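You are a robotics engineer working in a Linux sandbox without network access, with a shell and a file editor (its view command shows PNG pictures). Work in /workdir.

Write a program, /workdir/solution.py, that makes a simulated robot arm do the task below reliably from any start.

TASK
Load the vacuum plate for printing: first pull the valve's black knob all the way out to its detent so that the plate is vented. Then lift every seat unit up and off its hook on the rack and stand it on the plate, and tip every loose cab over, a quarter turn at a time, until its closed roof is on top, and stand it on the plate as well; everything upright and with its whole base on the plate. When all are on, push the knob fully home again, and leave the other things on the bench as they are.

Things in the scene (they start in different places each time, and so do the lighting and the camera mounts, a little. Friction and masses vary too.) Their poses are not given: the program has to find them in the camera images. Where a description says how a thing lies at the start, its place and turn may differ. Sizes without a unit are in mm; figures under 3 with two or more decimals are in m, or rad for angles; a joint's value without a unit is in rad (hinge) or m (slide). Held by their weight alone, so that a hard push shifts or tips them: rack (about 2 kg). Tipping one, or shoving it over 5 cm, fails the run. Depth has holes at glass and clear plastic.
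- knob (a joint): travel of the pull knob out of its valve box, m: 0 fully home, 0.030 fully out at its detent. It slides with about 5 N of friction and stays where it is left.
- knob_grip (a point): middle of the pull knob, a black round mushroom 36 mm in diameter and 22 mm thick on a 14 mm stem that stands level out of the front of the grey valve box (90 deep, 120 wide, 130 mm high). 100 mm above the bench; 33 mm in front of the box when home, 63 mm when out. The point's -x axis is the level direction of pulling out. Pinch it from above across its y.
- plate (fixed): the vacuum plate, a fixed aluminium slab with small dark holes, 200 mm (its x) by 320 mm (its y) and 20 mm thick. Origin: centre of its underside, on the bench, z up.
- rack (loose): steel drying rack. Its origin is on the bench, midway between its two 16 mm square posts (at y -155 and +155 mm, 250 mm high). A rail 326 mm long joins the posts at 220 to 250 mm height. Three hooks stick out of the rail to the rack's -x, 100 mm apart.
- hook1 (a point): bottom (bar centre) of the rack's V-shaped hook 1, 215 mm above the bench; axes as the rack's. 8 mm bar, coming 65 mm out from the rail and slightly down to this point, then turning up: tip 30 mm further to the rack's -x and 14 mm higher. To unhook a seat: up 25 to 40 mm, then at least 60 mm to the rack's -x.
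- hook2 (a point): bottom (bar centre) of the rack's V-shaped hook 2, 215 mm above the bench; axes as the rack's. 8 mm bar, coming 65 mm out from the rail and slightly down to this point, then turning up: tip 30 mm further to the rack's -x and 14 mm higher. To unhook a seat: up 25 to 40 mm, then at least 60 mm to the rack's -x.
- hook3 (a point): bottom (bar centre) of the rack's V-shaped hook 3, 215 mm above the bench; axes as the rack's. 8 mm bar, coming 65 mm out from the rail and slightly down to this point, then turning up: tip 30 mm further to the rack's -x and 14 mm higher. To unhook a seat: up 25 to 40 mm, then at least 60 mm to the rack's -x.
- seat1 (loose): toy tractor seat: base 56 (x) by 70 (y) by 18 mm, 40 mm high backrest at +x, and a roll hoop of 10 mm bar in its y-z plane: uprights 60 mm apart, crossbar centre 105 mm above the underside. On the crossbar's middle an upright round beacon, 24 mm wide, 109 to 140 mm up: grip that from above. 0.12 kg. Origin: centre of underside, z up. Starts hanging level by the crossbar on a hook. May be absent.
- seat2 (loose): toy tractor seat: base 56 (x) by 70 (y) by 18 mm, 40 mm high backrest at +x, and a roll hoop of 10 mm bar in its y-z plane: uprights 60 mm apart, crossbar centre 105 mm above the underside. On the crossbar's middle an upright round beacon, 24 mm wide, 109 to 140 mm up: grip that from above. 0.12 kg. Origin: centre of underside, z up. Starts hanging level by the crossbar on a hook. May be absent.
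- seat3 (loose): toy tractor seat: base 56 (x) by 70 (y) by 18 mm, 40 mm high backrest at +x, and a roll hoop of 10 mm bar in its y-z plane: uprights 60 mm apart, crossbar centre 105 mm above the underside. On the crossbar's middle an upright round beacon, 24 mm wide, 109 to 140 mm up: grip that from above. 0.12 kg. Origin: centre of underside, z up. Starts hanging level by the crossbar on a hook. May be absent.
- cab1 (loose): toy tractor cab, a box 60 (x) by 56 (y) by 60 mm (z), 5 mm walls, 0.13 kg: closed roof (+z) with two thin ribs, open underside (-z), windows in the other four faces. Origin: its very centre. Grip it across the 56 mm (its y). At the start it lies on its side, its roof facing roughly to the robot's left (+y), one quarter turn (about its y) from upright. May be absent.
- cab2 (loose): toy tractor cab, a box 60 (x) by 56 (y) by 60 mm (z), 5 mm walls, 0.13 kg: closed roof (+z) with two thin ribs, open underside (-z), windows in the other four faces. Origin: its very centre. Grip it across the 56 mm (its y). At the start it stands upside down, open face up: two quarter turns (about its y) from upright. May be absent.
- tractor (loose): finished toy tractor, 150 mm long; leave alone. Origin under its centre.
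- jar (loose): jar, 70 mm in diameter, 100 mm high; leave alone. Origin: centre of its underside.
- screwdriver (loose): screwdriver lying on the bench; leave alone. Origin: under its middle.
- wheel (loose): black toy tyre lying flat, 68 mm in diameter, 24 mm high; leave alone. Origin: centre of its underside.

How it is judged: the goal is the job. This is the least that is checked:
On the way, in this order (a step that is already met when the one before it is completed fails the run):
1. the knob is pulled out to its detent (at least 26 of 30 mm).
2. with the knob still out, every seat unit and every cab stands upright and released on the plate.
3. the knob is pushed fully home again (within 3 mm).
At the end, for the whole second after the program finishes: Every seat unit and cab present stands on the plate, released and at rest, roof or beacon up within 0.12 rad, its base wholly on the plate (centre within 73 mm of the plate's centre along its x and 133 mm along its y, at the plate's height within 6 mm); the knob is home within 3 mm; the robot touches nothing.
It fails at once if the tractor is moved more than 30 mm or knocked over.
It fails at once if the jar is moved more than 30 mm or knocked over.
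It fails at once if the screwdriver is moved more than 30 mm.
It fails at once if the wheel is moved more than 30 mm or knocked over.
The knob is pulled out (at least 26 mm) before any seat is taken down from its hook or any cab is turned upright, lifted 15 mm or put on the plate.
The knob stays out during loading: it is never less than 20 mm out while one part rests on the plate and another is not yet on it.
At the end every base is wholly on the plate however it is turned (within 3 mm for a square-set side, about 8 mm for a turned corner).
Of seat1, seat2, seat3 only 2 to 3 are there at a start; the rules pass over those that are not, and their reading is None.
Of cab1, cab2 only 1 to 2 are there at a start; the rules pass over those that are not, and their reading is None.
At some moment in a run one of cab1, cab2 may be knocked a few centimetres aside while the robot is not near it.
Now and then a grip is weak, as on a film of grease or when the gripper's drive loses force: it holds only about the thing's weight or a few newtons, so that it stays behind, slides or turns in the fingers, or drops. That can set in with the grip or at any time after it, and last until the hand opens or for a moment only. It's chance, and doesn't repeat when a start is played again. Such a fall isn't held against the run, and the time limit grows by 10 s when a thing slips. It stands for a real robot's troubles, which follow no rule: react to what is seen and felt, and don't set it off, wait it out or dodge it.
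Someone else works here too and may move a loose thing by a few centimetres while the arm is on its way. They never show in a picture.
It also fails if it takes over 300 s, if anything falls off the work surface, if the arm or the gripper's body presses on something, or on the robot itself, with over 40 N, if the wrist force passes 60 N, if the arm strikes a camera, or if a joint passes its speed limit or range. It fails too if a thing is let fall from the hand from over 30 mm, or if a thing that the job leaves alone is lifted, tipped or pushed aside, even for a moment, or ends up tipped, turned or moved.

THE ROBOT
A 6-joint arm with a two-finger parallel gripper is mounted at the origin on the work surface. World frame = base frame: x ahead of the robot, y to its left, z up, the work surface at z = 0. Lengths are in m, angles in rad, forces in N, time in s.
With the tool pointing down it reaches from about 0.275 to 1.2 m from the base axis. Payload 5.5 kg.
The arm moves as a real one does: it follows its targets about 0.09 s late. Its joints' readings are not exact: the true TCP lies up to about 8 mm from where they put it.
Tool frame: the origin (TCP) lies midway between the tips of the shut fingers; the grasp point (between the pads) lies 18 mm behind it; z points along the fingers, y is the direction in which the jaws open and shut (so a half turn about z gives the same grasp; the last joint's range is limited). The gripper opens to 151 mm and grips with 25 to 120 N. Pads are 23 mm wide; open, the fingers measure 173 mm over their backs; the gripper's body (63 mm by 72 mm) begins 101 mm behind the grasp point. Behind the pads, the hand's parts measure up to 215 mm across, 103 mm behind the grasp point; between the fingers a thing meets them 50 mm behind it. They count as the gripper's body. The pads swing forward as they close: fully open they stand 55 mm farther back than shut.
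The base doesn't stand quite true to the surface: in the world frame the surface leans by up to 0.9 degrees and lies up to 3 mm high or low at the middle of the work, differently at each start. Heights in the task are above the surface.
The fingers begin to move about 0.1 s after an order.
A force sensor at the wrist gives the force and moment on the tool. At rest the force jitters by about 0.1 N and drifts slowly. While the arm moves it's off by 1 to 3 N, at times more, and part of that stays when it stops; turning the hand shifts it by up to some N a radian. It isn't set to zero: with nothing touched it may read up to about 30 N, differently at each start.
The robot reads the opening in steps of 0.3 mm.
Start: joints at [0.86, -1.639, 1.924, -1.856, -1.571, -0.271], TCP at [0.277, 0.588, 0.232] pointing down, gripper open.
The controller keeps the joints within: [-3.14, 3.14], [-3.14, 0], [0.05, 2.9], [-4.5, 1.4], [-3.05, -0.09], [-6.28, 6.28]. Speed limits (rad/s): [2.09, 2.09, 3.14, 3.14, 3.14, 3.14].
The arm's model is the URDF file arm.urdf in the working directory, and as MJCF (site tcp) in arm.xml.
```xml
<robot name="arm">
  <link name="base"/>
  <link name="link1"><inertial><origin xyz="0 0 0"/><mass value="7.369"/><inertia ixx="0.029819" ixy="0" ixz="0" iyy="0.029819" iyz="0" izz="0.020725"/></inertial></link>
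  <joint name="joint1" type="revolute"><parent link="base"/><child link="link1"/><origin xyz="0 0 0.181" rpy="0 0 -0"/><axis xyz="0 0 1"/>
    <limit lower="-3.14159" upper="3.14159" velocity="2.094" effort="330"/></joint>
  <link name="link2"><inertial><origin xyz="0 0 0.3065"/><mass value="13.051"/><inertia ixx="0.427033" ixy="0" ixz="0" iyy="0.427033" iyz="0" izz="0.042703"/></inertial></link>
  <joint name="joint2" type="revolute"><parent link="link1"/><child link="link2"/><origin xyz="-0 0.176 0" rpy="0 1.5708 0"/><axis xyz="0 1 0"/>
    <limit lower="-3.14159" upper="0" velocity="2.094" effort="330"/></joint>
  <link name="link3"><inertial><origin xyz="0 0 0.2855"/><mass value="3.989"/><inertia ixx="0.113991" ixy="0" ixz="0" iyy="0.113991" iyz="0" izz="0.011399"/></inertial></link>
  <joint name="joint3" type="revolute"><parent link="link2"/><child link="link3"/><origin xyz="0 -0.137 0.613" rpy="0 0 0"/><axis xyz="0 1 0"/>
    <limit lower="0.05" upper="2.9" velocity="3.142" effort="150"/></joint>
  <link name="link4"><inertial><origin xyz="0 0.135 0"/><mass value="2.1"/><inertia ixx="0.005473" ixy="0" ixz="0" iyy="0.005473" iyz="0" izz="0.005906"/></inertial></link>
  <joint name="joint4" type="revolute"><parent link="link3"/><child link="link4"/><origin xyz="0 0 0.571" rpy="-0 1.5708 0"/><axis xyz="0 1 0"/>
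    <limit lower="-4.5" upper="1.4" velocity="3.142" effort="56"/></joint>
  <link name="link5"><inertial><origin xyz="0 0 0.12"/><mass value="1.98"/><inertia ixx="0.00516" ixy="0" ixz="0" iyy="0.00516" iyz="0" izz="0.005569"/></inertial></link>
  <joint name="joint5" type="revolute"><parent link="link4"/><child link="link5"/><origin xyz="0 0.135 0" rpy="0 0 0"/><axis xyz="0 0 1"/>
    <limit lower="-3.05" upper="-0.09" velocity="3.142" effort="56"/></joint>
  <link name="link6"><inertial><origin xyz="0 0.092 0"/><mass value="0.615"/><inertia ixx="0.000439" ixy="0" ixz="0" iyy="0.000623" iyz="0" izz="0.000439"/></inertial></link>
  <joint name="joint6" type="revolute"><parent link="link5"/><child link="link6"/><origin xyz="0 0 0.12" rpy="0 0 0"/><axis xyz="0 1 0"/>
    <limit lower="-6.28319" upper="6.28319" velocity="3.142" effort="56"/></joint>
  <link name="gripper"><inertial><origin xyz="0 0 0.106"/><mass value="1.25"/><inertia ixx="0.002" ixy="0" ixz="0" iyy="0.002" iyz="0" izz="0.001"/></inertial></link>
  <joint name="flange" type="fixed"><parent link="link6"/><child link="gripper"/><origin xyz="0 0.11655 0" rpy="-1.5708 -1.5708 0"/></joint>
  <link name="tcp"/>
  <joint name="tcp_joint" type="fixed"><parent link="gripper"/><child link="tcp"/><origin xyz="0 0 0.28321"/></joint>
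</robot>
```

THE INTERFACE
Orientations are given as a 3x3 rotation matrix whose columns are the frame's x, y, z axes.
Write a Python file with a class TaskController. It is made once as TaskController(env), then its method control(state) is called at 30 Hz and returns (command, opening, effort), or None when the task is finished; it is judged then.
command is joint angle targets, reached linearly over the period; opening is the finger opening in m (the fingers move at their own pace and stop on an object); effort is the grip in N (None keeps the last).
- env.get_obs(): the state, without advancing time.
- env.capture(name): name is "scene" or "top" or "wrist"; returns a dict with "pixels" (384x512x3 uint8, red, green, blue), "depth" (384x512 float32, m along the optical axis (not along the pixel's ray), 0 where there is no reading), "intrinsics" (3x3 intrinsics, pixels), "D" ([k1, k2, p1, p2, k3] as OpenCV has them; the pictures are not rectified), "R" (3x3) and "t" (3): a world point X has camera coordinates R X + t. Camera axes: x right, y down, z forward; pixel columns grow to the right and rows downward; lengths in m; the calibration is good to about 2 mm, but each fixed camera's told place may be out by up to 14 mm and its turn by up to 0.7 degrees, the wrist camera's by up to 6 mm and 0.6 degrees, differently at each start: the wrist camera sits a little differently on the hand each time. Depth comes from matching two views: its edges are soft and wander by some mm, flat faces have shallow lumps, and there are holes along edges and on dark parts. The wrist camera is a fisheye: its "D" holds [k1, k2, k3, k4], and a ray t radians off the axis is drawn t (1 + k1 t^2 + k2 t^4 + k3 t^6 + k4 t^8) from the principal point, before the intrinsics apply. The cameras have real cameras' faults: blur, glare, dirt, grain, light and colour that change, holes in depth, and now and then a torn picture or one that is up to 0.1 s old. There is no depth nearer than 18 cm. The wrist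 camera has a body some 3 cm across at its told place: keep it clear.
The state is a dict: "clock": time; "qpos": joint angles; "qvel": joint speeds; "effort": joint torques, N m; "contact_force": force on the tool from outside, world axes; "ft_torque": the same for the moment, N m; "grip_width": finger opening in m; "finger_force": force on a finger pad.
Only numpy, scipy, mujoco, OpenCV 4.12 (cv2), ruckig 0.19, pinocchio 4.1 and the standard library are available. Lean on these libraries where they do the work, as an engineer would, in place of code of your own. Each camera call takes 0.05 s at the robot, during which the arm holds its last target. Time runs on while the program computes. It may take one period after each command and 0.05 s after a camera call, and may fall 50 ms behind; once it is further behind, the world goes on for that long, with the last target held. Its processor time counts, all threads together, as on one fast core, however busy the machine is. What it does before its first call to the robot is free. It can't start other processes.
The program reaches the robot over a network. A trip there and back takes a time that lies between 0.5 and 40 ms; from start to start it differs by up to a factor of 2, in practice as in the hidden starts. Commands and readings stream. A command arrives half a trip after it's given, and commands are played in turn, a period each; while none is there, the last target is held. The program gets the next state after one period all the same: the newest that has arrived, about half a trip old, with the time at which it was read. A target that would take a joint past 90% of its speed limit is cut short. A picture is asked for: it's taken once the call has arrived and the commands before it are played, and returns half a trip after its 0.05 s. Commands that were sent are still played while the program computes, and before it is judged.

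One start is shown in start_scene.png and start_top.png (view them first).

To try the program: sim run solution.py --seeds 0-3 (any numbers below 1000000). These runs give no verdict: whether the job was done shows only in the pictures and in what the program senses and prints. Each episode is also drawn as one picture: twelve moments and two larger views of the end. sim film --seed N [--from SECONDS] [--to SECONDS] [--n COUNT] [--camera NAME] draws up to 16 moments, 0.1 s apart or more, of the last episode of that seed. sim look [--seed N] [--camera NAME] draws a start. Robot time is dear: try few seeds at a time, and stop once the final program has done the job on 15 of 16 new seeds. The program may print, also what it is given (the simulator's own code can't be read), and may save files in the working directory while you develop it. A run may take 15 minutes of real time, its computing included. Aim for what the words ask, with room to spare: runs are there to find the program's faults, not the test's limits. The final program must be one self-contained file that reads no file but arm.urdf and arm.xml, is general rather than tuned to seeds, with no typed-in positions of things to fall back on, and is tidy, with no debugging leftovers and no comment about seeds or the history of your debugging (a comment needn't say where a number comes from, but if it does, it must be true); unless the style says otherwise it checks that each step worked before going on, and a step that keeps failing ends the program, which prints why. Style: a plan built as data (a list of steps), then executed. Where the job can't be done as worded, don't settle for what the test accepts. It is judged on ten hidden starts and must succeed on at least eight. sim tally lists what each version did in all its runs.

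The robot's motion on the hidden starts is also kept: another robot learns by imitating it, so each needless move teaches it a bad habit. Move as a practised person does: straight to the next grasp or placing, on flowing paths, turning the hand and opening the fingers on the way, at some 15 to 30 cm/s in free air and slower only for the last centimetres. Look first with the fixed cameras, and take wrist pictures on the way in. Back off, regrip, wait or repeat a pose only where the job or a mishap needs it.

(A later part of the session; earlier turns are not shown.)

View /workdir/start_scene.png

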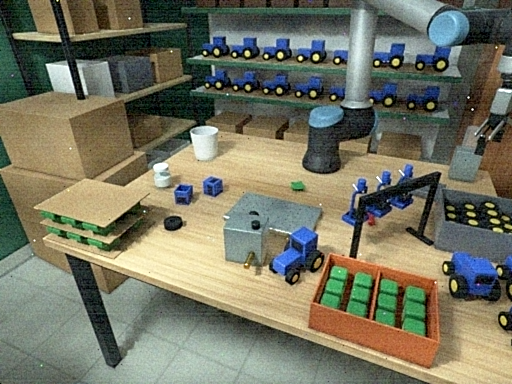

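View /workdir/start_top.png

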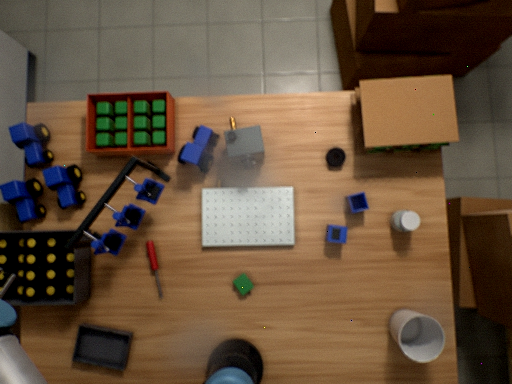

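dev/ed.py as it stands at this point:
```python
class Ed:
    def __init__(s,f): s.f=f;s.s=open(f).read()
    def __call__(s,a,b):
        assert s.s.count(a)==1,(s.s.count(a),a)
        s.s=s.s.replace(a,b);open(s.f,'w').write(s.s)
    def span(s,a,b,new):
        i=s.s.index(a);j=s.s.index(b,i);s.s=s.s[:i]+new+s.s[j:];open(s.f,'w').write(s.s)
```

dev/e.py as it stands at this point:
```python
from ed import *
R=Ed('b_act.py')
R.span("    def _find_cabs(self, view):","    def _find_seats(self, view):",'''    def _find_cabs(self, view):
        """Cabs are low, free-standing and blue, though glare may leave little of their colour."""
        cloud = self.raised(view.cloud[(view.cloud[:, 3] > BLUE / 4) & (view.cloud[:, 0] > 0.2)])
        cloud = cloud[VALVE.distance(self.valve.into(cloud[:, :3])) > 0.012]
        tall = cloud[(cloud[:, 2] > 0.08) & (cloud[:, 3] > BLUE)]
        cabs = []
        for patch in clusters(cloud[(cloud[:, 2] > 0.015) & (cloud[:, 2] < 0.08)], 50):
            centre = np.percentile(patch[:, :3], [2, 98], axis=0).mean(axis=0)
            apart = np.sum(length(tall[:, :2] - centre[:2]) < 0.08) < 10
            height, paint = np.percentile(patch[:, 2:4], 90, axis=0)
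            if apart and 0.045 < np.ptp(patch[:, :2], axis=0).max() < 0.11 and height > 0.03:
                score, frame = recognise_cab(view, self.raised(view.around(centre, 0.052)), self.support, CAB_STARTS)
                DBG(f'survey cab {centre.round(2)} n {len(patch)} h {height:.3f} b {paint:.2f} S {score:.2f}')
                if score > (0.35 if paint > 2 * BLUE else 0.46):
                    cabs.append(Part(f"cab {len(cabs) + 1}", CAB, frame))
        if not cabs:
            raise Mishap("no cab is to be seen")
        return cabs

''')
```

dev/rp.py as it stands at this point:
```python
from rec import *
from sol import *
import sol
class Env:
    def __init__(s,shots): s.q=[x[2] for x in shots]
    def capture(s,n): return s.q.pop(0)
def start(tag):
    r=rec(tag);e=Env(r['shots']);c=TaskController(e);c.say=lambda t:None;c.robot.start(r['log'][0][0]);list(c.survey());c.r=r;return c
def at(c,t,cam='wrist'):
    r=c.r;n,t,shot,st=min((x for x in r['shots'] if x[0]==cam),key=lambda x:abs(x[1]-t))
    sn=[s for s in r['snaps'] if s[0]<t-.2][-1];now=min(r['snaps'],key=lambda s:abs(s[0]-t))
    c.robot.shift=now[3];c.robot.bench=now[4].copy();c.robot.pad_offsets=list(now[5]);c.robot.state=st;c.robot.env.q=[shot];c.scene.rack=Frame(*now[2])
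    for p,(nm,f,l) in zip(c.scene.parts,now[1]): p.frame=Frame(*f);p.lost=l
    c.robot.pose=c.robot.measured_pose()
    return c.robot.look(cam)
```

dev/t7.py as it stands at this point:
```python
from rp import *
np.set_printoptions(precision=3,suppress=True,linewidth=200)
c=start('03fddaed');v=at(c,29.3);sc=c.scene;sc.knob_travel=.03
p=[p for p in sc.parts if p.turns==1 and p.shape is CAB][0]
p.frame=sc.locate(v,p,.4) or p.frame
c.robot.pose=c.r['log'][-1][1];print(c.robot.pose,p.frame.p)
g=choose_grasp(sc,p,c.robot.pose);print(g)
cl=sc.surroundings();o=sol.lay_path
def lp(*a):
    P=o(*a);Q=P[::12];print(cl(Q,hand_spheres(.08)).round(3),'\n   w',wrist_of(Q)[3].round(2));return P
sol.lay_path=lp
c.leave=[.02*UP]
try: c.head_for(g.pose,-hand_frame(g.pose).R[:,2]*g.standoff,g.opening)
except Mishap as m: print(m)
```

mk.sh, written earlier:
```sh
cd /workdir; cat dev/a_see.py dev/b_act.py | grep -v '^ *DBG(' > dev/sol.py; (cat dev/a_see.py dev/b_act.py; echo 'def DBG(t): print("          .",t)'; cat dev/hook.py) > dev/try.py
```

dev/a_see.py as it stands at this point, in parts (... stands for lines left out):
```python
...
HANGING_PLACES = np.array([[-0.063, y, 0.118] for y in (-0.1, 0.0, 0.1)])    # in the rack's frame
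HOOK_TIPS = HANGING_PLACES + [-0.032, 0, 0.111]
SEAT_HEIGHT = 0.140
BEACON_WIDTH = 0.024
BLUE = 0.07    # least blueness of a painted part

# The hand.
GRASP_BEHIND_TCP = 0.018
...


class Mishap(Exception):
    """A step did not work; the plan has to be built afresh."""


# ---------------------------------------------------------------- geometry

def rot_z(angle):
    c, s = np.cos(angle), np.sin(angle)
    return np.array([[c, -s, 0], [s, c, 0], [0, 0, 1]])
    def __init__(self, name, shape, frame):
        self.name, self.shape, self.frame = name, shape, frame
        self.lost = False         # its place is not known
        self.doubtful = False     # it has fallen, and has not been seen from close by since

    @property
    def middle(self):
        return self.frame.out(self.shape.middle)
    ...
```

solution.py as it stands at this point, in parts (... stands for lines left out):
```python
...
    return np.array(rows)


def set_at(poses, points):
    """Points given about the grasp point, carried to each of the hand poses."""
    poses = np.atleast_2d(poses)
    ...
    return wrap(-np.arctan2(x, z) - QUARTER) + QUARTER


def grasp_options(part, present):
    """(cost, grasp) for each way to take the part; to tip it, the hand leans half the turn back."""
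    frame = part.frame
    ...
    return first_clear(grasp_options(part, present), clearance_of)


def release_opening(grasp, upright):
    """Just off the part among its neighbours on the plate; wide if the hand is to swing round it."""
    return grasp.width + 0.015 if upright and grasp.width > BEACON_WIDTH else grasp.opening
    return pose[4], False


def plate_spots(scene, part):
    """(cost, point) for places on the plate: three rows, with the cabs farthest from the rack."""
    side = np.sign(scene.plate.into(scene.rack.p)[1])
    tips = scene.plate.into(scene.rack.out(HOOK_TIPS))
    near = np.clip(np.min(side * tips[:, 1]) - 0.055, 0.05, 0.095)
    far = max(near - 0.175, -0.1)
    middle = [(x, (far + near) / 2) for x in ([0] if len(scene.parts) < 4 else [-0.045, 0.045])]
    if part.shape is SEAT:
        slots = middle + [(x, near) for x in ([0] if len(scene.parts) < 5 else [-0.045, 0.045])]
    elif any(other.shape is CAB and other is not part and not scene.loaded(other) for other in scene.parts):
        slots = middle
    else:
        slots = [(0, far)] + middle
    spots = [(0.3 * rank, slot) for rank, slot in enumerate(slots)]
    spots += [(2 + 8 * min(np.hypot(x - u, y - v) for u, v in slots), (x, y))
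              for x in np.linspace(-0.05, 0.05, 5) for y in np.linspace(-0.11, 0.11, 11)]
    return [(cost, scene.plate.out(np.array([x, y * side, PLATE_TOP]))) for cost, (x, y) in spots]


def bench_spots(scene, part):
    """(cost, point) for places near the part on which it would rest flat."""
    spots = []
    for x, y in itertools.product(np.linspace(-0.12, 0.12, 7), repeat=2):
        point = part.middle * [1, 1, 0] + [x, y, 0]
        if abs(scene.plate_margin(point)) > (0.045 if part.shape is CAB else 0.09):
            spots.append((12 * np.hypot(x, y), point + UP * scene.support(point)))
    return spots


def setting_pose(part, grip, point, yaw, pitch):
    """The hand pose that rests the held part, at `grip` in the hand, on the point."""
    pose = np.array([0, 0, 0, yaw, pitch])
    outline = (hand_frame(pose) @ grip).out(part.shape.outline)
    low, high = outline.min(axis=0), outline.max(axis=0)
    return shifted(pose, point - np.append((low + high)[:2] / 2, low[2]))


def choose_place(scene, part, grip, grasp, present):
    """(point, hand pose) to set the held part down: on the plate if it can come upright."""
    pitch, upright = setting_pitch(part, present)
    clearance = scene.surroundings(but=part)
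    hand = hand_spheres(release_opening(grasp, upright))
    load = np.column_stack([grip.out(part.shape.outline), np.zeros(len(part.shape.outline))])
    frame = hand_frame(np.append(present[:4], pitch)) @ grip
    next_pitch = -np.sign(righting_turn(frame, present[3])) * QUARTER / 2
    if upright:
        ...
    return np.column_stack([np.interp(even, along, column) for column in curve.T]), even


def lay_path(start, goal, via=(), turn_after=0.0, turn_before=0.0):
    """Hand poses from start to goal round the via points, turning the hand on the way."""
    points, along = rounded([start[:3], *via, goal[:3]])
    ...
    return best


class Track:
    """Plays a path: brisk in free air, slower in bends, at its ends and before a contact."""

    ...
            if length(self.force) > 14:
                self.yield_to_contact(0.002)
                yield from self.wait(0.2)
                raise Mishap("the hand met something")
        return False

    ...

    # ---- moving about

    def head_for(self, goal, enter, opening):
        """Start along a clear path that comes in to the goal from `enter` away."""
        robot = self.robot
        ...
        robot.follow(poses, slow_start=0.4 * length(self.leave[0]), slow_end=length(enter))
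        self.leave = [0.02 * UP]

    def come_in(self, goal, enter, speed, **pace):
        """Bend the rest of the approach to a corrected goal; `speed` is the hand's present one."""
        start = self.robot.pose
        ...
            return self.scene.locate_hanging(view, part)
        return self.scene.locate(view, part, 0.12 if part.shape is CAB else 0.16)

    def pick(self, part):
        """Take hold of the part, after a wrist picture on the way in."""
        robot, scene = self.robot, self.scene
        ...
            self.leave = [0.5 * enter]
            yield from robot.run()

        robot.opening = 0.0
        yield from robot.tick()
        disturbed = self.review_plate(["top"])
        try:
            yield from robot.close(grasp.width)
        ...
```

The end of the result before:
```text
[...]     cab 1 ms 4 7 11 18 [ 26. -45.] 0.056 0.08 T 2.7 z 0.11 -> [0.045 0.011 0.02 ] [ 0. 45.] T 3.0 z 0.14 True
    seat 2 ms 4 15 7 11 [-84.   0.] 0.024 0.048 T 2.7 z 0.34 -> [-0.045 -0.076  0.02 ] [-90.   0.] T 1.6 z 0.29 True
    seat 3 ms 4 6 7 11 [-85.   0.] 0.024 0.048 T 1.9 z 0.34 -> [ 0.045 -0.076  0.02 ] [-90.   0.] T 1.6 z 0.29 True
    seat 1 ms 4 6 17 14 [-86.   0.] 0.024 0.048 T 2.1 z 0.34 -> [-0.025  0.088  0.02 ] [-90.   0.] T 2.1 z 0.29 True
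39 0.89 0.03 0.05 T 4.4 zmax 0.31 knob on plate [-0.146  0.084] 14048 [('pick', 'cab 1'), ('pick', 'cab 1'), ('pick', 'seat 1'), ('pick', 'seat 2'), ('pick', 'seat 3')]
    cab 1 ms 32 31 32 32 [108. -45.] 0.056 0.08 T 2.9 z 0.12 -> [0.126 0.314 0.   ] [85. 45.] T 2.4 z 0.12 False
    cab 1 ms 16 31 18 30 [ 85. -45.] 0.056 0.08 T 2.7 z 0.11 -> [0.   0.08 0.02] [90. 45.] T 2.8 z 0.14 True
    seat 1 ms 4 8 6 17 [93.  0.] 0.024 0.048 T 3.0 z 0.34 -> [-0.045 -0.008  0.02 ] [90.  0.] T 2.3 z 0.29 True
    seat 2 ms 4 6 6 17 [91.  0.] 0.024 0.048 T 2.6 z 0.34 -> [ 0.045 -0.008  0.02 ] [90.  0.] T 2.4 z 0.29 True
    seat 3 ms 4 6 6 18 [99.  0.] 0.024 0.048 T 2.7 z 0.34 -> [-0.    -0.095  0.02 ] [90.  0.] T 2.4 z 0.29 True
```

```bash
cd /workdir/dev; cat > e.py <<'E'
from ed import *
A=Ed('a_see.py')
A('''    """A step did not work; the plan has to be built afresh."""
''','''    """A step did not work; the plan has to be built afresh."""


class Blocked(Mishap):
    """The hand could not get to where it was going."""
''')
A('''        self.doubtful = False     # it has fallen, and has not been seen from close by since
''','''        self.doubtful = False     # it has fallen, and has not been seen from close by since
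        self.blocked = []         # hand poses for taking it that could not be reached
''')
R=Ed('b_act.py')
R.span("def grasp_options(part, present):","def release_opening",'''def holds(part):
    """(jaws' axis, width, cost, whether the part can be stood up by it) for each hold on the part."""
    x, y, z = part.frame.R.T
    if part.shape is CAB:
        return [(y, 0.056, 0, True), (x, 0.060, 2.5, True)]
    if part.turns == 0:
        spins = [0] if part.hanging else np.arange(4) * np.pi / 4
        return [(rot_z(spin) @ y, BEACON_WIDTH, 0.5 * (spin > 0), True) for spin in spins]
    return [(np.cross(z, UP), BEACON_WIDTH, 0, True), (y, 0.070, -2, False), (x, 0.056, -2, False)]


def hand_tilts(turn, stands):
    """(pitch, cost) of the hand for a part that needs this turn; to tip it, the hand leans half of it back."""
    if abs(turn) < 0.4:
        return [(pitch, 3 * abs(pitch)) for pitch in (0, 0.2, -0.2, 0.45, -0.45, 0.75, -0.75)]
    tipping = [(lean - turn / 2, 3 * abs(lean) + 1.5 * (turn < 0)) for lean in (0, 0.1, -0.1, 0.2, -0.2, -0.3, -0.39)]
    tipping = [(pitch, cost) for pitch, cost in tipping if stands
               and all(PITCH_RANGE[0] + 0.02 < end < PITCH_RANGE[1] - 0.02 for end in (pitch, pitch + turn))]
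    return tipping + [(pitch, 8 + abs(pitch)) for pitch in (0, 0.3, -0.3)]    # only to move it into the open


def grasp_options(part, present):
    """(cost, grasp) for each way to take the part."""
    frame = part.frame
    for (axis, width, penalty, stands), side in itertools.product(holds(part), (1, -1)):
        if abs(axis[2]) > 0.6:
            continue
        yaw = nearest_yaw(heading(side * axis) - QUARTER, present[3])
        turn = righting_turn(frame, yaw)
        turn -= QUARTER * (turn > 1.4 * QUARTER)
        for (pitch, cost), room in itertools.product(hand_tilts(turn, stands), (JAW_ROOM, 0.6 * JAW_ROOM)):
            ahead = hand_frame(np.array([0, 0, 0, yaw, pitch])).R[:, 2]
            if part.shape is CAB:
                pads = frame.p - 0.003 * ahead
            else:
                square_on = np.clip(-ahead @ frame.R[:, 2], 0, 1)
                pads = frame.out(BEACON_GRIP + 0.005 * square_on * UP if stands else 0.01 * UP)
                pads[2] = max(pads[2], 0.028)
            pose = np.append(pads + pad_swing(width) * ahead, [yaw, pitch])
            cost += penalty + 0.6 * abs(yaw - present[3]) + 0.2 * max(abs(yaw) - 2.5, 0) + 0.5 * (room < JAW_ROOM)
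            cost += 5 * sum(length((pose - other) * [10, 10, 10, 1, 1]) < 0.3 for other in part.blocked)
            yield cost, Grasp(pose, width, width + room, 0.095 if part.shape is CAB else 0.08)


def way_in(pose, standoff):
    """Poses that the hand passes as it comes down to this one, the last stretch along its fingers."""
    back = -hand_frame(pose).R[:, 2] * standoff
    return [shifted(pose, share * back + height * UP)
            for share, height in ((0, 0), (0.3, 0), (0.65, 0), (1, 0), (1, 0.06), (1, 0.12))]


def choose_grasp(scene, part, present):
    clearance = scene.surroundings(but=part)

    def clearance_of(grasp):
        return clearance(way_in(grasp.pose, grasp.standoff), hand_spheres(grasp.opening), floor=False).min()

    return first_clear(grasp_options(part, present), clearance_of)


''')
A("BEACON_WIDTH = 0.024\n","BEACON_WIDTH = 0.024\nBEACON_GRIP = 0.128 * UP    # in the seat's frame\n")
R.span("def plate_spots(scene, part):","def bench_spots",'''def plate_spots(scene, part):
    """(cost, point) for places on the plate: three rows, with the cabs farthest from the rack.

    A place costs more if it leaves too few for the parts that are still to come.
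    """
    side = np.sign(scene.plate.into(scene.rack.p)[1])
    tips = scene.plate.into(scene.rack.out(HOOK_TIPS))
    near = np.clip(np.min(side * tips[:, 1]) - 0.055, 0.05, 0.095)
    far = max(near - 0.175, -0.1)
    between = (far + near) / 2
    pair = np.array([0.045, -0.045]) * np.sign(scene.plate.into(scene.valve.p)[0])    # the valve's side first

    def point(x, y):
        return scene.plate.out(np.array([x, y * side, PLATE_TOP]))

    others = [other for other in scene.parts if other is not part]
    waiting = [other for other in others if not scene.loaded(other)]
    middle = [point(x, between) for x in ([0] if len(scene.parts) < 4 else pair)]
    if part.shape is SEAT:
        slots = middle + [point(x, near) for x in ([0] if len(scene.parts) < 5 else pair)]
    elif any(other.shape is CAB for other in waiting):
        slots = middle
    else:
        slots = [point(0, far)] + middle
    grid = [point(x, y) for y in (far, between, near) for x in pair]
    spots = [(0.3 * rank, slot) for rank, slot in enumerate(slots)]
    spots += [(1.2 + 0.05 * rank, slot) for rank, slot in enumerate(grid)]
    spots += [(2 + 8 * length(np.array(slots) - spot).min(), spot)
              for spot in itertools.starmap(point, itertools.product(np.linspace(-0.05, 0.05, 5), np.linspace(-0.11, 0.11, 11)))]

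    vacant = [slot for slot in grid if scene.room_at_knob(slot + np.outer([0.06, 0.1, 0.14], UP)) > 0.04
              and all(other in waiting or length((other.middle - slot)[:2]) > 0.078 for other in others)]
    return [(cost + 3 * max(len(waiting) - sum(length(slot - spot) > 0.078 for slot in vacant), 0), spot)
            for cost, spot in spots]


''')
R('''    load = np.column_stack([grip.out(part.shape.outline), np.zeros(len(part.shape.outline))])
    frame = hand''','''    load = load_spheres(part, grip)
    next_hold = grip.out(BEACON_GRIP if part.shape is SEAT else np.zeros(3))[None]
    frame = hand''')
R('''            regrips = [] if final else [np.append(pose[:4], tilt) for tilt in (0, next_pitch)]
''','''            regrip = np.append(set_at(pose, next_hold)[0, 0], [pose[3], next_pitch])
            regrips = [] if final else [regrip * [1, 1, 1, 1, 0]] + way_in(regrip, 0.08)[::3]
''')
R('''    choice = choice or best_of(bench_spots(scene, part), present[3] + np.array([0, -0.4, 0.4, -0.8, 0.8, -1.5, 1.5]), False)
''','''    swings = np.array([0, -0.4, 0.4, -0.8, 0.8, -1.5, 1.5, -2.3, 2.3])
    choice = choice or best_of(bench_spots(scene, part), present[3] + swings, False)
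''')
R('''def set_at(poses, points):''','''def load_spheres(part, grip):
    """The outline of a part that is held at `grip`, in the same form."""
    points = grip.out(part.shape.outline)
    return np.column_stack([points, np.zeros(len(points))])


def set_at(poses, points):''')
R.span("def lay_path(","class Track:",'''def eased(share, first, last):
    share = np.clip((share - first) / (last - first), 0, 1)
    return share * share * (3 - 2 * share)


def lay_path(start, goal, via=(), turn_after=0.0, turn_before=0.0, straighten=False):
    """Hand poses from start to goal round the via points, turning the hand on the way.

    With `straighten` the hand points down while it swings about the vertical.
    """
    points, along = rounded([start[:3], *via, goal[:3]])
    total = max(along[-1], 1e-6)
    share = eased(np.linspace(0, 1, len(points)), min(turn_after / total, 0.25), 1 - min(turn_before / total, 0.6))
    if not straighten:
        return np.column_stack([points, start[3:] + share[:, None] * (goal[3:] - start[3:])])
    yaw = start[3] + eased(share, 0.05, 0.85) * (goal[3] - start[3])
    return np.column_stack([points, yaw, start[4] * (1 - eased(share, 0, 0.35)) + goal[4] * eased(share, 0.6, 1)])


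def clear_exit(pose, lift, clearance, spheres):
    """The shifts that raise the hand by `lift`: straight up, or after coming out from under something."""
    low = 0.016 * UP
    asides = [(0.0, np.zeros(3))] + [(1.5 + 10 * distance, rot_z(pose[3] + k * np.pi / 4)[:, 0] * distance)
                                     for distance in (0.04, 0.08, 0.14) for k in range(8)]

    def clearance_of(aside):
        shifts = [low + share * aside for share in (0.3, 0.65, 1)]
        shifts += [0.75 * aside + height * UP for height in (0.035, 0.055, 0.08, 0.11, 0.15)]
        return clearance([shifted(pose, shift) for shift in shifts], spheres).min() - 0.004

    aside = first_clear(asides, clearance_of)
    return [low, low + aside, aside + low + lift * UP] if aside is not None and aside.any() else [lift * UP]


def route(start, leave, enter, goal, clearance, spheres):
    """The lowest clear path that leaves by the shifts `leave` and comes in along `enter`."""
    out = [start[:3] + shift for shift in leave]
    high_start, high_end = out[-1], goal[:3] + 1.35 * enter
    fixed = 0.7 * length(np.diff([start[:3], *out], axis=0)).sum(), 0.6 * length(enter)
    best, best_slack = None, -np.inf
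    for straighten, rise in itertools.product((False, True), (0, 0.02, 0.04, 0.07, 0.1, 0.14, 0.18, 0.23, 0.3)):
        if best_slack > (-0.008 if straighten else 0):
            break
        level = min(high_start[2], high_end[2]) + rise
        crest = [np.append(point[:2], max(point[2], level)) for point in (high_start, high_end)]
        via = [*out, *crest, high_end, goal[:3] + 0.65 * enter]
        poses = lay_path(start, goal, via, min(fixed[0], 0.06), 1.1 * length(enter), straighten)
        along = np.append(0, np.cumsum(length(np.diff(poses[:, :3], axis=0))))
        free = np.minimum(along - fixed[0], along[-1] - along - fixed[1])
        checked = thinned(np.flatnonzero(free >= min(0, free.max())), 12 + int(along[-1] / 0.03))
        gaps = clearance(poses[checked], spheres)
        slack = np.min(gaps - np.clip(0.004 + 0.1 * free[checked], 0, PATH_MARGIN))
        if slack > best_slack + 0.002:
            best, best_slack = poses, slack
    DBG(f"route slack {best_slack:.3f} {straighten} {rise}") if best_slack < 0 else None
    if best_slack < -0.015:
        raise Blocked("there is no clear way for the hand")
    return best


''')
R('raise Mishap("the hand met something")','raise Blocked("the hand met something")')
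R.span("    def head_for(self","    def come_in",'''    def spheres(self, opening):
        """The hand and what it holds."""
        hand = hand_spheres(min(max(opening, self.robot.state["grip_width"]), 0.1))
        return hand if self.held is None else np.vstack([hand, load_spheres(self.held, self.grip)])

    def head_for(self, goal, enter, opening):
        """Start along a clear path that comes in to the goal from `enter` away."""
        robot = self.robot
        clearance = self.scene.surroundings(but=self.held)
        poses = route(robot.pose, self.leave, enter, goal, clearance, self.spheres(opening))
        robot.follow(poses, slow_start=0.4 * length(self.leave[0]), slow_end=length(enter))
        self.leave = [0.02 * UP]

''')
R('''            return [max(min(lift, 0.2 - part.middle[2]), 0.005) * UP]
''','''            lift = max(min(lift, 0.2 - part.middle[2]), 0.005)
            return clear_exit(self.robot.pose, lift, self.scene.surroundings(but=part), self.spheres(self.grasp.width))
''')
R.span("    def pick(self, part):","        robot.opening = 0.0\n        yield from robot.tick()\n        disturbed",'''    def approach(self, part, grasp):
        """Bring the fingers round the part; return the grasp as corrected by a wrist picture on the way in."""
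        robot, scene = self.robot, self.scene
        enter = -hand_frame(grasp.pose).R[:, 2] * grasp.standoff
        self.head_for(grasp.pose, enter, grasp.opening)
        yield from robot.run(until=robot.track.distance_left - 0.03)
        robot.opening = grasp.opening
        yield from robot.run(until=grasp.standoff)
        view, frame, speed = yield from self.sight(lambda view: self.measure_part(view, part), part.middle)
        if frame is None:
            part.lost = True
            raise Mishap("it is no longer there")
        part.frame, part.doubtful = frame, False
        if scene.loaded(part):
            raise Mishap("it stands on the plate after all")
        scene.note_strangers(view, part.middle)
        yield from robot.tick()
        planned, grasp = grasp, self.grasp_for(part, grasp.pose)
        another_way = np.abs(grasp.pose - planned.pose)[3:].max() > 0.6 or length((grasp.pose - planned.pose)[:3]) > 0.1
        if another_way:
            yield from robot.halt()
        robot.register(view, part.middle)
        enter = -hand_frame(grasp.pose).R[:, 2] * grasp.standoff
        robot.opening = grasp.opening
        if another_way:
            self.leave = [0.01 * UP]
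            self.head_for(grasp.pose, enter, grasp.opening)
        else:
            self.come_in(grasp.pose, enter, speed)
        self.leave = [0.5 * enter]
        yield from robot.run()
        return grasp

    def pick(self, part):
        robot = self.robot
        grasp = self.grasp_for(part)
        between_fingers = length(grasp.pose[:3] - robot.pose[:3]) < 0.02 and abs(grasp.pose[3] - robot.pose[3]) < 0.12
        try:
            if between_fingers:
                robot.follow(lay_path(robot.pose, grasp.pose))
                yield from robot.run()
            else:
                grasp = yield from self.approach(part, grasp)
        except Blocked:
            part.blocked.append(grasp.pose)
            raise

''')
E
python3 e.py; cd ..; sh dev/mk.sh; python3 dev/t3.py $(seq 0 39) | cut -c1-200 > dev/t3.txt; grep -E "MISHAP|NO GR|False|^[0-9]" dev/t3.txt | grep -v "45.\] T.*45.\] T" | cut -c1-130 | grep -B1 '^ '; awk '/^ /{for(i=4;i<=7;i++) if($i>90){print;break}}' dev/t3.txt; grep -A7 -E "^(25|27|30|34|18) " dev/t3.txt | cut -c1-130
cat > dev/t7.py <<'E'
from rp import *
np.set_printoptions(precision=3,suppress=True,linewidth=200)
def sim(c,p,pres):
    sc=c.scene
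    for k in range(3):
        g=choose_grasp(sc,p,pres);print(' grasp',g)
        c.robot.pose=pres;c.head_for(g.pose,-hand_frame(g.pose).R[:,2]*g.standoff,g.opening);T=c.robot.track.times[-1]
        c.robot.state=dict(c.robot.state,grip_width=g.width);c.robot.pose=g.pose;c.take_up(p,g);c.leave=c.way_out(p,.04);print(' leave',c.leave);pt,goal=c.place_for(p,g.pose);c.head_for(goal,.08*UP,g.width)
        p.frame=hand_frame(goal)@c.grip;c.held=None;c.leave=[.07*UP];pres=goal;print(' ->',pt,goal,T,c.robot.track.times[-1],sc.loaded(p))
        if sc.loaded(p):break
for tag,t,name in (('03fddaed',29.3,'cab 1'),('01cb0dd0',13.4,'cab 1'),('01fe1d58',31.5,'seat 2')):
    print(tag)
    if tag=='01cb0dd0':
        import rp;o=rp.rec;rp.rec=lambda t:(lambda r:(r['shots'].__setitem__(slice(0,8),[]) ,r)[1])(o(t))
    c=start(tag)
    if tag=='01cb0dd0': rp.rec=o
    v=at(c,t);sc=c.scene;sc.knob_travel=.03
    p=[p for p in sc.parts if p.name==name][0]
    p.frame=sc.locate(v,p,.4) or p.frame;p.lost=False;print(p.frame.p,p.turns)
    c.leave=[.02*UP]
    try: sim(c,p,c.robot.pose)
    except Mishap as m: print(m)
E
python3 dev/t7.py
```

```text
1 0.96 0.06 0.07 T 4.2 zmax 0.29 knob on plate [ 0.223 -0.124] 13752 [('pick', 'cab 2'), ('pick', 'cab 2'), ('pick', 'cab 1'), ('p
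    cab 2 ms 23 35 22 8 [-40. -45.] 0.056 0.08 T 2.4 z 0.14 -> [ 0.174 -0.359  0.   ] [-18.  45.] T 2.4 z 0.12 False
2 1.15 0.03 0.04 T 4.1 zmax 0.30 knob on plate [ 0.175 -0.061] 14118 [('pick', 'cab 2'), ('pick', 'cab 2'), ('pick', 'cab 1'), ('p
    cab 2 ms 13 22 25 23 [101. -45.] 0.056 0.08 T 2.5 z 0.12 -> [ 0.02  -0.237  0.   ] [101.  45.] T 2.3 z 0.12 False
3 0.80 0.05 0.05 T 4.1 zmax 0.29 knob on plate [ 0.139 -0.173] 14425 [('pick', 'cab 2'), ('pick', 'cab 1'), ('pick', 'cab 1'), ('p
    cab 1 ms 17 18 11 9 [-150.  -45.] 0.056 0.08 T 3.2 z 0.12 -> [-0.101 -0.397  0.   ] [-150.   45.] T 2.3 z 0.12 False
--
5 0.83 0.16 0.02 T 3.7 zmax 0.29 knob on plate [-0.117  0.069] 14117 [('pick', 'cab 2'), ('pick', 'cab 2'), ('pick', 'cab 1'), ('p
    cab 2 ms 16 33 50 21 [-57. -45.] 0.056 0.08 T 2.4 z 0.14 -> [-0.191  0.292  0.   ] [-34.  45.] T 2.4 z 0.12 False
    cab 1 ms 34 6 15 7 [-49.   0.] 0.056 0.08 T 2.5 z 0.14 -> [0.104 0.255 0.   ] [-95.   0.] T 1.6 z 0.12 False
6 0.92 0.05 0.06 T 3.9 zmax 0.29 knob on plate [0.123 0.011] 14006 [('pick', 'cab 1'), ('pick', 'cab 1'), ('pick', 'seat 1'), ('pi
    cab 1 ms 16 47 97 46 [-43. -45.] 0.056 0.08 T 2.6 z 0.14 -> [ 0.15  -0.331  0.   ] [-89.  45.] T 2.4 z 0.12 False
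--
8 0.72 0.01 0.02 T 4.6 zmax 0.30 knob on plate [-0.136  0.107] 14179 [('pick', 'cab 1'), ('pick', 'cab 1'), ('pick', 'seat 1'), ('
    cab 1 ms 6 12 13 10 [ 32. -39.] 0.056 0.08 T 2.7 z 0.14 -> [-0.016  0.308  0.   ] [10. 51.] T 2.3 z 0.12 False
9 0.73 0.01 0.02 T 4.2 zmax 0.29 knob on plate [-0.202  0.003] 13705 [('pick', 'cab 1'), ('pick', 'cab 1'), ('pick', 'seat 1'), ('
    cab 1 ms 21 25 26 24 [-89. -45.] 0.056 0.08 T 2.5 z 0.14 -> [-0.096  0.276  0.   ] [-89.  45.] T 2.3 z 0.12 False
10 0.79 0.06 0.06 T 4.5 zmax 0.30 knob on plate [-0.195  0.023] 14551 [('pick', 'cab 1'), ('pick', 'cab 1'), ('pick', 'seat 1'), (
    cab 1 ms 36 25 41 9 [-103.  -45.] 0.056 0.08 T 2.8 z 0.14 -> [-0.082  0.25   0.   ] [-103.   45.] T 2.3 z 0.12 False
11 0.89 0.05 0.08 T 4.6 zmax 0.30 knob on plate [ 0.164 -0.257] 14111 [('pick', 'cab 2'), ('pick', 'cab 1'), ('pick', 'cab 1'), ('
    cab 1 ms 34 9 47 12 [-244.  -45.] 0.056 0.08 T 3.8 z 0.12 -> [-0.064 -0.433  0.   ] [-267.   45.] T 2.3 z 0.12 False
12 0.85 0.06 0.05 T 4.5 zmax 0.30 knob on plate [-0.124  0.172] 14182 [('pick', 'cab 2'), ('pick', 'cab 2'), ('pick', 'cab 1'), ('
    cab 2 ms 14 23 119 9 [  8. -45.] 0.056 0.08 T 1.9 z 0.12 -> [-0.101  0.317  0.   ] [ 8. 45.] T 2.5 z 0.12 False
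13 0.79 0.03 0.04 T 4.3 zmax 0.29 knob on plate [ 0.118 -0.007] 14103 [('pick', 'cab 2'), ('pick', 'cab 2'), ('pick', 'cab 1'), ('
    cab 2 ms 15 23 82 26 [-33. -39.] 0.056 0.08 T 2.4 z 0.12 -> [-0.05  -0.268  0.   ] [13. 51.] T 2.4 z 0.12 False
14 0.74 0.01 0.02 T 4.1 zmax 0.29 knob on plate [ 0.136 -0.088] 13801 [('pick', 'cab 1'), ('pick', 'cab 1'), ('pick', 'seat 1'), (
    cab 1 ms 13 34 24 14 [ -3. -45.] 0.056 0.08 T 2.5 z 0.14 -> [ 0.054 -0.293  0.   ] [-3. 45.] T 2.3 z 0.12 False
--
16 1.21 0.05 0.09 T 4.6 zmax 0.29 knob on plate [0.004 0.257] 14303 [('pick', 'cab 1'), ('pick', 'cab 2'), ('pick', 'cab 2'), ('pi
    cab 2 ms 10 29 56 11 [-191.  -45.] 0.056 0.08 T 3.5 z 0.16 -> [0.228 0.305 0.   ] [-168.   45.] T 2.5 z 0.12 False
17 0.96 0.13 0.09 T 4.9 zmax 0.30 knob on plate [ 0.152 -0.128] 13747 [('pick', 'cab 2'), ('pick', 'cab 2'), ('pick', 'cab 1'), ('
    cab 2 ms 30 15 17 11 [-105.  -45.] 0.056 0.08 T 2.2 z 0.14 -> [ 0.026 -0.261  0.   ] [-82.  45.] T 2.4 z 0.12 False
18 0.88 0.02 0.03 T 4.0 zmax 0.29 knob on plate [-0.15   0.129] 14092 [('pick', 'cab 1'), ('pick', 'cab 1'), ('pick', 'seat 1'), (
    cab 1 ms 30 18 60 32 [ 25. -45.] 0.056 0.08 T 2.2 z 0.12 -> [-0.073  0.279  0.   ] [ 2. 45.] T 2.4 z 0.12 False
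19 0.87 0.03 0.06 T 4.0 zmax 0.30 knob on plate [-0.168 -0.011] 14534 [('pick', 'cab 1'), ('pick', 'cab 1'), ('pick', 'seat 1'), (
    cab 1 ms 17 31 48 32 [ 10. -45.] 0.056 0.08 T 2.5 z 0.12 -> [-0.052  0.287  0.   ] [10. 45.] T 2.3 z 0.12 False
20 0.84 0.02 0.05 T 4.1 zmax 0.29 knob on plate [-0.142 -0.003] 13858 [('pick', 'cab 2'), ('pick', 'cab 1'), ('pick', 'cab 1'), ('
    cab 1 ms 16 8 12 8 [-147.  -45.] 0.056 0.08 T 3.0 z 0.12 -> [0.139 0.366 0.   ] [-170.   45.] T 2.4 z 0.12 False
21 0.93 0.07 0.05 T 4.4 zmax 0.29 knob on plate [-0.196  0.138] 13967 [('pick', 'cab 2'), ('pick', 'cab 2'), ('pick', 'cab 1'), ('
    cab 2 ms 12 24 33 15 [-84. -45.] 0.056 0.08 T 2.4 z 0.14 -> [-0.169  0.368  0.   ] [-84.  45.] T 2.3 z 0.12 False
22 0.97 0.18 0.06 T 4.5 zmax 0.29 knob on plate [-0.176  0.126] 13916 [('pick', 'cab 2'), ('pick', 'cab 2'), ('pick', 'cab 1'), ('
    cab 2 ms 17 48 33 10 [ 28. -45.] 0.056 0.08 T 2.6 z 0.14 -> [-0.075  0.281  0.   ] [ 5. 45.] T 2.4 z 0.12 False
23 0.91 0.03 0.05 T 4.1 zmax 0.30 knob on plate [-0.239  0.048] 14424 [('pick', 'cab 1'), ('pick', 'cab 1'), ('pick', 'cab 2'), ('
    cab 1 ms 13 15 33 24 [ 20. -45.] 0.056 0.08 T 2.7 z 0.12 -> [0.001 0.238 0.   ] [20. 45.] T 2.4 z 0.12 False
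24 0.77 0.02 0.02 T 4.0 zmax 0.29 knob on plate [ 0.191 -0.158] 14272 [('pick', 'cab 1'), ('pick', 'cab 1'), ('pick', 'seat 2'), (
    cab 1 ms 13 36 27 33 [ 51. -45.] 0.056 0.08 T 2.9 z 0.14 -> [ 0.041 -0.38   0.   ] [51. 45.] T 2.3 z 0.12 False
25 0.71 0.01 0.02 T 4.4 zmax 0.30 knob on plate [-0.12 -0.03] 14396 [('pick', 'cab 1'), ('pick', 'cab 1'), ('pick', 'seat 1'), ('p
    cab 1 ms 5 13 13 11 [ 10. -45.] 0.056 0.08 T 2.8 z 0.14 -> [-0.049  0.24   0.   ] [10. 45.] T 2.3 z 0.12 False
--
27 0.78 0.02 0.05 T 4.6 zmax 0.30 knob on plate [ 0.121 -0.04 ] 14108 [('pick', 'cab 1'), ('pick', 'cab 1'), ('pick', 'seat 1'), (
    cab 1 ms 12 25 36 34 [ 42. -45.] 0.056 0.08 T 2.7 z 0.14 -> [ 0.124 -0.256  0.   ] [20. 45.] T 2.4 z 0.12 False
--
29 0.85 0.03 0.10 T 4.2 zmax 0.30 knob on plate [0.149 0.038] 14633 [('pick', 'cab 1'), ('pick', 'cab 1'), ('pick', 'seat 1'), ('p
    cab 1 ms 31 47 62 15 [  8. -45.] 0.056 0.08 T 2.7 z 0.12 -> [-0.087 -0.271  0.   ] [ 8. 45.] T 2.3 z 0.12 False
30 0.90 0.03 0.06 T 4.5 zmax 0.30 knob on plate [-0.138  0.003] 14285 [('pick', 'cab 2'), ('pick', 'cab 2'), ('pick', 'cab 1'), ('
    cab 2 ms 13 45 28 60 [ 26. -45.] 0.056 0.08 T 2.8 z 0.14 -> [0.001 0.246 0.   ] [26. 45.] T 2.3 z 0.12 False
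--
32 0.91 0.11 0.02 T 4.0 zmax 0.29 knob on plate [-0.173  0.233] 14259 [('pick', 'cab 1'), ('pick', 'cab 2'), ('pick', 'cab 2'), ('
    cab 2 ms 5 7 13 9 [ 84. -45.] 0.056 0.08 T 3.2 z 0.12 -> [-0.042  0.488  0.   ] [84. 45.] T 2.3 z 0.12 False
33 0.74 0.03 0.04 T 4.4 zmax 0.30 knob on plate [-0.144  0.208] 14669 [('pick', 'cab 1'), ('pick', 'cab 1'), ('pick', 'seat 1'), (
    cab 1 ms 17 19 61 48 [-67. -45.] 0.056 0.08 T 2.3 z 0.12 -> [-0.006  0.261  0.   ] [-67.  45.] T 2.3 z 0.12 False
--
35 0.77 0.01 0.06 T 3.9 zmax 0.29 knob on plate [-0.132  0.042] 14115 [('pick', 'cab 1'), ('pick', 'cab 1'), ('pick', 'seat 1'), (
    cab 1 ms 22 36 36 24 [115. -45.] 0.056 0.08 T 3.4 z 0.14 -> [0.053 0.406 0.   ] [92. 45.] T 2.4 z 0.12 False
--
37 0.92 0.01 0.05 T 4.0 zmax 0.29 knob on plate [0.112 0.094] 14325 [('pick', 'cab 1'), ('pick', 'cab 1'), ('pick', 'seat 1'), ('p
    cab 1 ms 21 15 34 25 [-70. -45.] 0.056 0.08 T 2.5 z 0.12 -> [-0.099 -0.235  0.   ] [-70.  45.] T 2.3 z 0.12 False
38 0.83 0.03 0.05 T 4.5 zmax 0.30 knob on plate [-0.199  0.208] 14149 [('pick', 'cab 2'), ('pick', 'cab 1'), ('pick', 'cab 1'), ('
    cab 2 ms 176 7 16 9 [ 81. -17.] 0.056 0.08 T 2.1 z 0.14 -> [-0.045  0.231  0.   ] [ 81. -17.] T 1.4 z 0.12 False
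    cab 1 ms 5 8 11 9 [ 26. -45.] 0.056 0.08 T 3.0 z 0.12 -> [-0.009  0.422  0.   ] [26. 45.] T 2.3 z 0.12 False
39 0.76 0.02 0.05 T 4.4 zmax 0.31 knob on plate [-0.146  0.084] 14048 [('pick', 'cab 1'), ('pick', 'cab 1'), ('pick', 'seat 1'), (
    cab 1 ms 32 31 34 31 [108. -45.] 0.056 0.08 T 2.9 z 0.12 -> [0.126 0.314 0.   ] [85. 45.] T 2.4 z 0.12 False
    cab 1 ms 16 47 97 46 [-43. -45.] 0.056 0.08 T 2.6 z 0.14 -> [ 0.15  -0.331  0.   ] [-89.  45.] T 2.4 z 0.12 False
    cab 2 ms 14 23 119 9 [  8. -45.] 0.056 0.08 T 1.9 z 0.12 -> [-0.101  0.317  0.   ] [ 8. 45.] T 2.5 z 0.12 False
    seat 3 ms 4 6 95 25 [65.  0.] 0.024 0.048 T 2.4 z 0.34 -> [-0.045 -0.095  0.02 ] [-1.  0.] T 2.9 z 0.29 True
    cab 1 ms 35 15 106 9 [-62. -34.] 0.056 0.08 T 2.0 z 0.13 -> [-0.    0.08  0.02] [-4. 56.] T 2.8 z 0.14 True
    cab 1 ms 98 6 13 11 [133.  28.] 0.056 0.08 T 2.7 z 0.13 -> [-0.045  0.006  0.02 ] [ 91. -62.] T 2.8 z 0.14 True
    seat 2 ms 3 5 96 44 [-122.    0.] 0.024 0.048 T 2.3 z 0.34 -> [-0.045  0.08   0.02 ] [-269.    0.] T 3.9 z 0.33 True
    seat 3 ms 3 6 157 27 [-118.    0.] 0.024 0.048 T 3.6 z 0.34 -> [0.045 0.08  0.02 ] [-179.    0.] T 3.4 z 0.29 True
    cab 2 ms 176 7 16 9 [ 81. -17.] 0.056 0.08 T 2.1 z 0.14 -> [-0.045  0.231  0.   ] [ 81. -17.] T 1.4 z 0.12 False
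18 0.88 0.02 0.03 T 4.0 zmax 0.29 knob on plate [-0.15   0.129] 14092 [('pick', 'cab 1'), ('pick', 'cab 1'), ('pick', 'seat 1'), (
    cab 1 ms 30 18 60 32 [ 25. -45.] 0.056 0.08 T 2.2 z 0.12 -> [-0.073  0.279  0.   ] [ 2. 45.] T 2.4 z 0.12 False
    cab 1 ms 16 18 65 38 [  2. -45.] 0.056 0.08 T 2.8 z 0.11 -> [-0.045 -0.008  0.02 ] [-1. 45.] T 2.8 z 0.15 True
    seat 1 ms 4 13 12 16 [72.  0.] 0.024 0.048 T 2.9 z 0.34 -> [ 0.045 -0.008  0.02 ] [89.  0.] T 2.2 z 0.29 True
    seat 2 ms 4 7 12 17 [61.  0.] 0.024 0.048 T 2.4 z 0.34 -> [-0.    -0.095  0.02 ] [89.  0.] T 1.9 z 0.29 True
    seat 3 ms 4 6 11 50 [69.  0.] 0.024 0.048 T 2.2 z 0.34 -> [-0.045  0.08   0.02 ] [89.  0.] T 3.2 z 0.33 True
19 0.87 0.03 0.06 T 4.0 zmax 0.30 knob on plate [-0.168 -0.011] 14534 [('pick', 'cab 1'), ('pick', 'cab 1'), ('pick', 'seat 1'), (
    cab 1 ms 17 31 48 32 [ 10. -45.] 0.056 0.08 T 2.5 z 0.12 -> [-0.052  0.287  0.   ] [10. 45.] T 2.3 z 0.12 False
--
25 0.71 0.01 0.02 T 4.4 zmax 0.30 knob on plate [-0.12 -0.03] 14396 [('pick', 'cab 1'), ('pick', 'cab 1'), ('pick', 'seat 1'), ('p
    cab 1 ms 5 13 13 11 [ 10. -45.] 0.056 0.08 T 2.8 z 0.14 -> [-0.049  0.24   0.   ] [10. 45.] T 2.3 z 0.12 False
    cab 1 ms 3 7 16 10 [ 10. -45.] 0.056 0.08 T 2.7 z 0.11 -> [-0.    0.08  0.02] [89. 45.] T 2.6 z 0.14 True
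    seat 1 ms 3 7 11 14 [66.  0.] 0.024 0.048 T 2.8 z 0.34 -> [ 0.045 -0.008  0.02 ] [89.  0.] T 2.2 z 0.29 True
    seat 2 ms 3 6 21 16 [69.  0.] 0.024 0.048 T 2.5 z 0.34 -> [ 0.045 -0.095  0.02 ] [89.  0.] T 2.1 z 0.29 True
    seat 3 ms 4 6 95 25 [65.  0.] 0.024 0.048 T 2.4 z 0.34 -> [-0.045 -0.095  0.02 ] [-1.  0.] T 2.9 z 0.29 True
26 0.78 0.03 0.06 T 4.4 zmax 0.30 knob on plate [ 0.141 -0.15 ] 14028 [('pick', 'cab 1'), ('pick', 'seat 2'), ('pick', 'seat 1'), 
    cab 1 ms 27 46 48 21 [-26. -34.] 0.056 0.08 T 2.9 z 0.14 -> [-0.   -0.1   0.02] [-88.  56.] T 3.0 z 0.14 True
--
27 0.78 0.02 0.05 T 4.6 zmax 0.30 knob on plate [ 0.121 -0.04 ] 14108 [('pick', 'cab 1'), ('pick', 'cab 1'), ('pick', 'seat 1'), (
    cab 1 ms 12 25 36 34 [ 42. -45.] 0.056 0.08 T 2.7 z 0.14 -> [ 0.124 -0.256  0.   ] [20. 45.] T 2.4 z 0.12 False
    cab 1 ms 11 15 52 13 [ 20. -45.] 0.056 0.08 T 2.7 z 0.11 -> [ 0.   -0.08  0.02] [-91.  45.] T 2.9 z 0.14 True
    seat 1 ms 4 9 16 13 [-136.    0.] 0.024 0.048 T 2.7 z 0.34 -> [-0.045  0.008  0.02 ] [-181.    0.] T 2.2 z 0.29 True
    seat 2 ms 4 5 27 14 [-131.    0.] 0.024 0.048 T 2.5 z 0.34 -> [0.045 0.095 0.02 ] [-91.   0.] T 2.3 z 0.29 True
    seat 3 ms 4 6 26 15 [-129.    0.] 0.024 0.048 T 2.5 z 0.34 -> [-0.045  0.095  0.02 ] [-91.   0.] T 2.5 z 0.29 True
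28 0.79 0.01 0.01 T 4.2 zmax 0.30 knob on plate [ 0.12  -0.285] 14520 [('pick', 'cab 1'), ('pick', 'seat 1'), ('pick', 'seat 2'), 
    cab 1 ms 11 22 38 36 [-82. -45.] 0.056 0.08 T 2.3 z 0.12 -> [-0.   -0.1   0.02] [-88.  45.] T 2.8 z 0.14 True
--
30 0.90 0.03 0.06 T 4.5 zmax 0.30 knob on plate [-0.138  0.003] 14285 [('pick', 'cab 2'), ('pick', 'cab 2'), ('pick', 'cab 1'), ('
    cab 2 ms 13 45 28 60 [ 26. -45.] 0.056 0.08 T 2.8 z 0.14 -> [0.001 0.246 0.   ] [26. 45.] T 2.3 z 0.12 False
    cab 2 ms 10 13 61 44 [ 26. -45.] 0.056 0.08 T 2.7 z 0.11 -> [ 0.045 -0.095  0.02 ] [-3. 45.] T 2.8 z 0.14 True
    cab 1 ms 5 18 24 21 [-101.  -45.] 0.056 0.08 T 3.4 z 0.12 -> [0.   0.08 0.02] [-93.  45.] T 2.7 z 0.14 True
    seat 1 ms 6 80 26 35 [-113.    0.] 0.024 0.048 T 3.0 z 0.35 -> [ 0.045 -0.008  0.02 ] [-93.   0.] T 2.0 z 0.29 True
    seat 2 ms 7 11 24 83 [-120.    0.] 0.024 0.048 T 2.3 z 0.34 -> [-0.045 -0.008  0.02 ] [-183.    0.] T 3.0 z 0.30 True
    seat 3 ms 4 6 9 77 [-116.    0.] 0.024 0.048 T 2.8 z 0.34 -> [-0.045 -0.095  0.02 ] [-93.   0.] T 3.4 z 0.40 True
31 0.96 0.04 0.06 T 4.5 zmax 0.29 knob on plate [0.038 0.288] 14716 [('pick', 'cab 1'), ('pick', 'seat 1'), ('pick', 'seat 2'), ('
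--
34 0.78 0.02 0.05 T 4.6 zmax 0.30 knob on plate [-0.177  0.039] 14547 [('pick', 'cab 1'), ('pick', 'seat 1'), ('pick', 'seat 2'), 
    cab 1 ms 12 26 47 23 [-98. -45.] 0.056 0.08 T 2.4 z 0.14 -> [-0.045 -0.008  0.02 ] [-89.  45.] T 2.6 z 0.14 True
    seat 1 ms 11 22 30 11 [-116.    0.] 0.024 0.048 T 2.6 z 0.34 -> [-0.    -0.095  0.02 ] [-89.   0.] T 2.0 z 0.29 True
    seat 2 ms 3 5 96 44 [-122.    0.] 0.024 0.048 T 2.3 z 0.34 -> [-0.045  0.08   0.02 ] [-269.    0.] T 3.9 z 0.33 True
    seat 3 ms 3 6 157 27 [-118.    0.] 0.024 0.048 T 3.6 z 0.34 -> [0.045 0.08  0.02 ] [-179.    0.] T 3.4 z 0.29 True
35 0.77 0.01 0.06 T 3.9 zmax 0.29 knob on plate [-0.132  0.042] 14115 [('pick', 'cab 1'), ('pick', 'cab 1'), ('pick', 'seat 1'), (
    cab 1 ms 22 36 36 24 [115. -45.] 0.056 0.08 T 3.4 z 0.14 -> [0.053 0.406 0.   ] [92. 45.] T 2.4 z 0.12 False
    cab 1 ms 11 16 20 8 [ 92. -45.] 0.056 0.08 T 2.7 z 0.11 -> [-0.    0.08  0.02] [92. 45.] T 2.9 z 0.14 True
03fddaed
[ 0.423 -0.159  0.03 ] 1
 grasp Grasp(pose=array([ 0.424, -0.158,  0.029,  0.378, -0.785]), width=0.056, opening=0.08, standoff=0.095)
 leave [array([0.  , 0.  , 0.04])]
 -> [ 0.459 -0.01   0.02 ] [ 0.458 -0.01   0.049  0.001  0.785] 3.450897029860753 2.6421329076459688 True
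01cb0dd0
[ 0.478 -0.259  0.03 ] 0
 grasp Grasp(pose=array([ 0.479, -0.259,  0.028, -0.81 , -0.2  ]), width=0.056, opening=0.08, standoff=0.095)
 leave [array([0.   , 0.   , 0.016]), array([-0.14 ,  0.003,  0.016]), array([-0.14 ,  0.003,  0.056])]
 -> [ 0.526 -0.069  0.02 ] [ 0.526 -0.07   0.048 -1.581 -0.2  ] 1.5909674119911115 2.6626316493655366 True
01fe1d58
[0.524 0.226 0.03 ] 1
 grasp Grasp(pose=array([ 0.584,  0.341,  0.027,  4.237, -0.854]), width=0.024, opening=0.048, standoff=0.08)
 leave [array([0.   , 0.   , 0.016]), array([0.018, 0.036, 0.016]), array([0.018, 0.036, 0.056])]
there is no clear way for the hand
```

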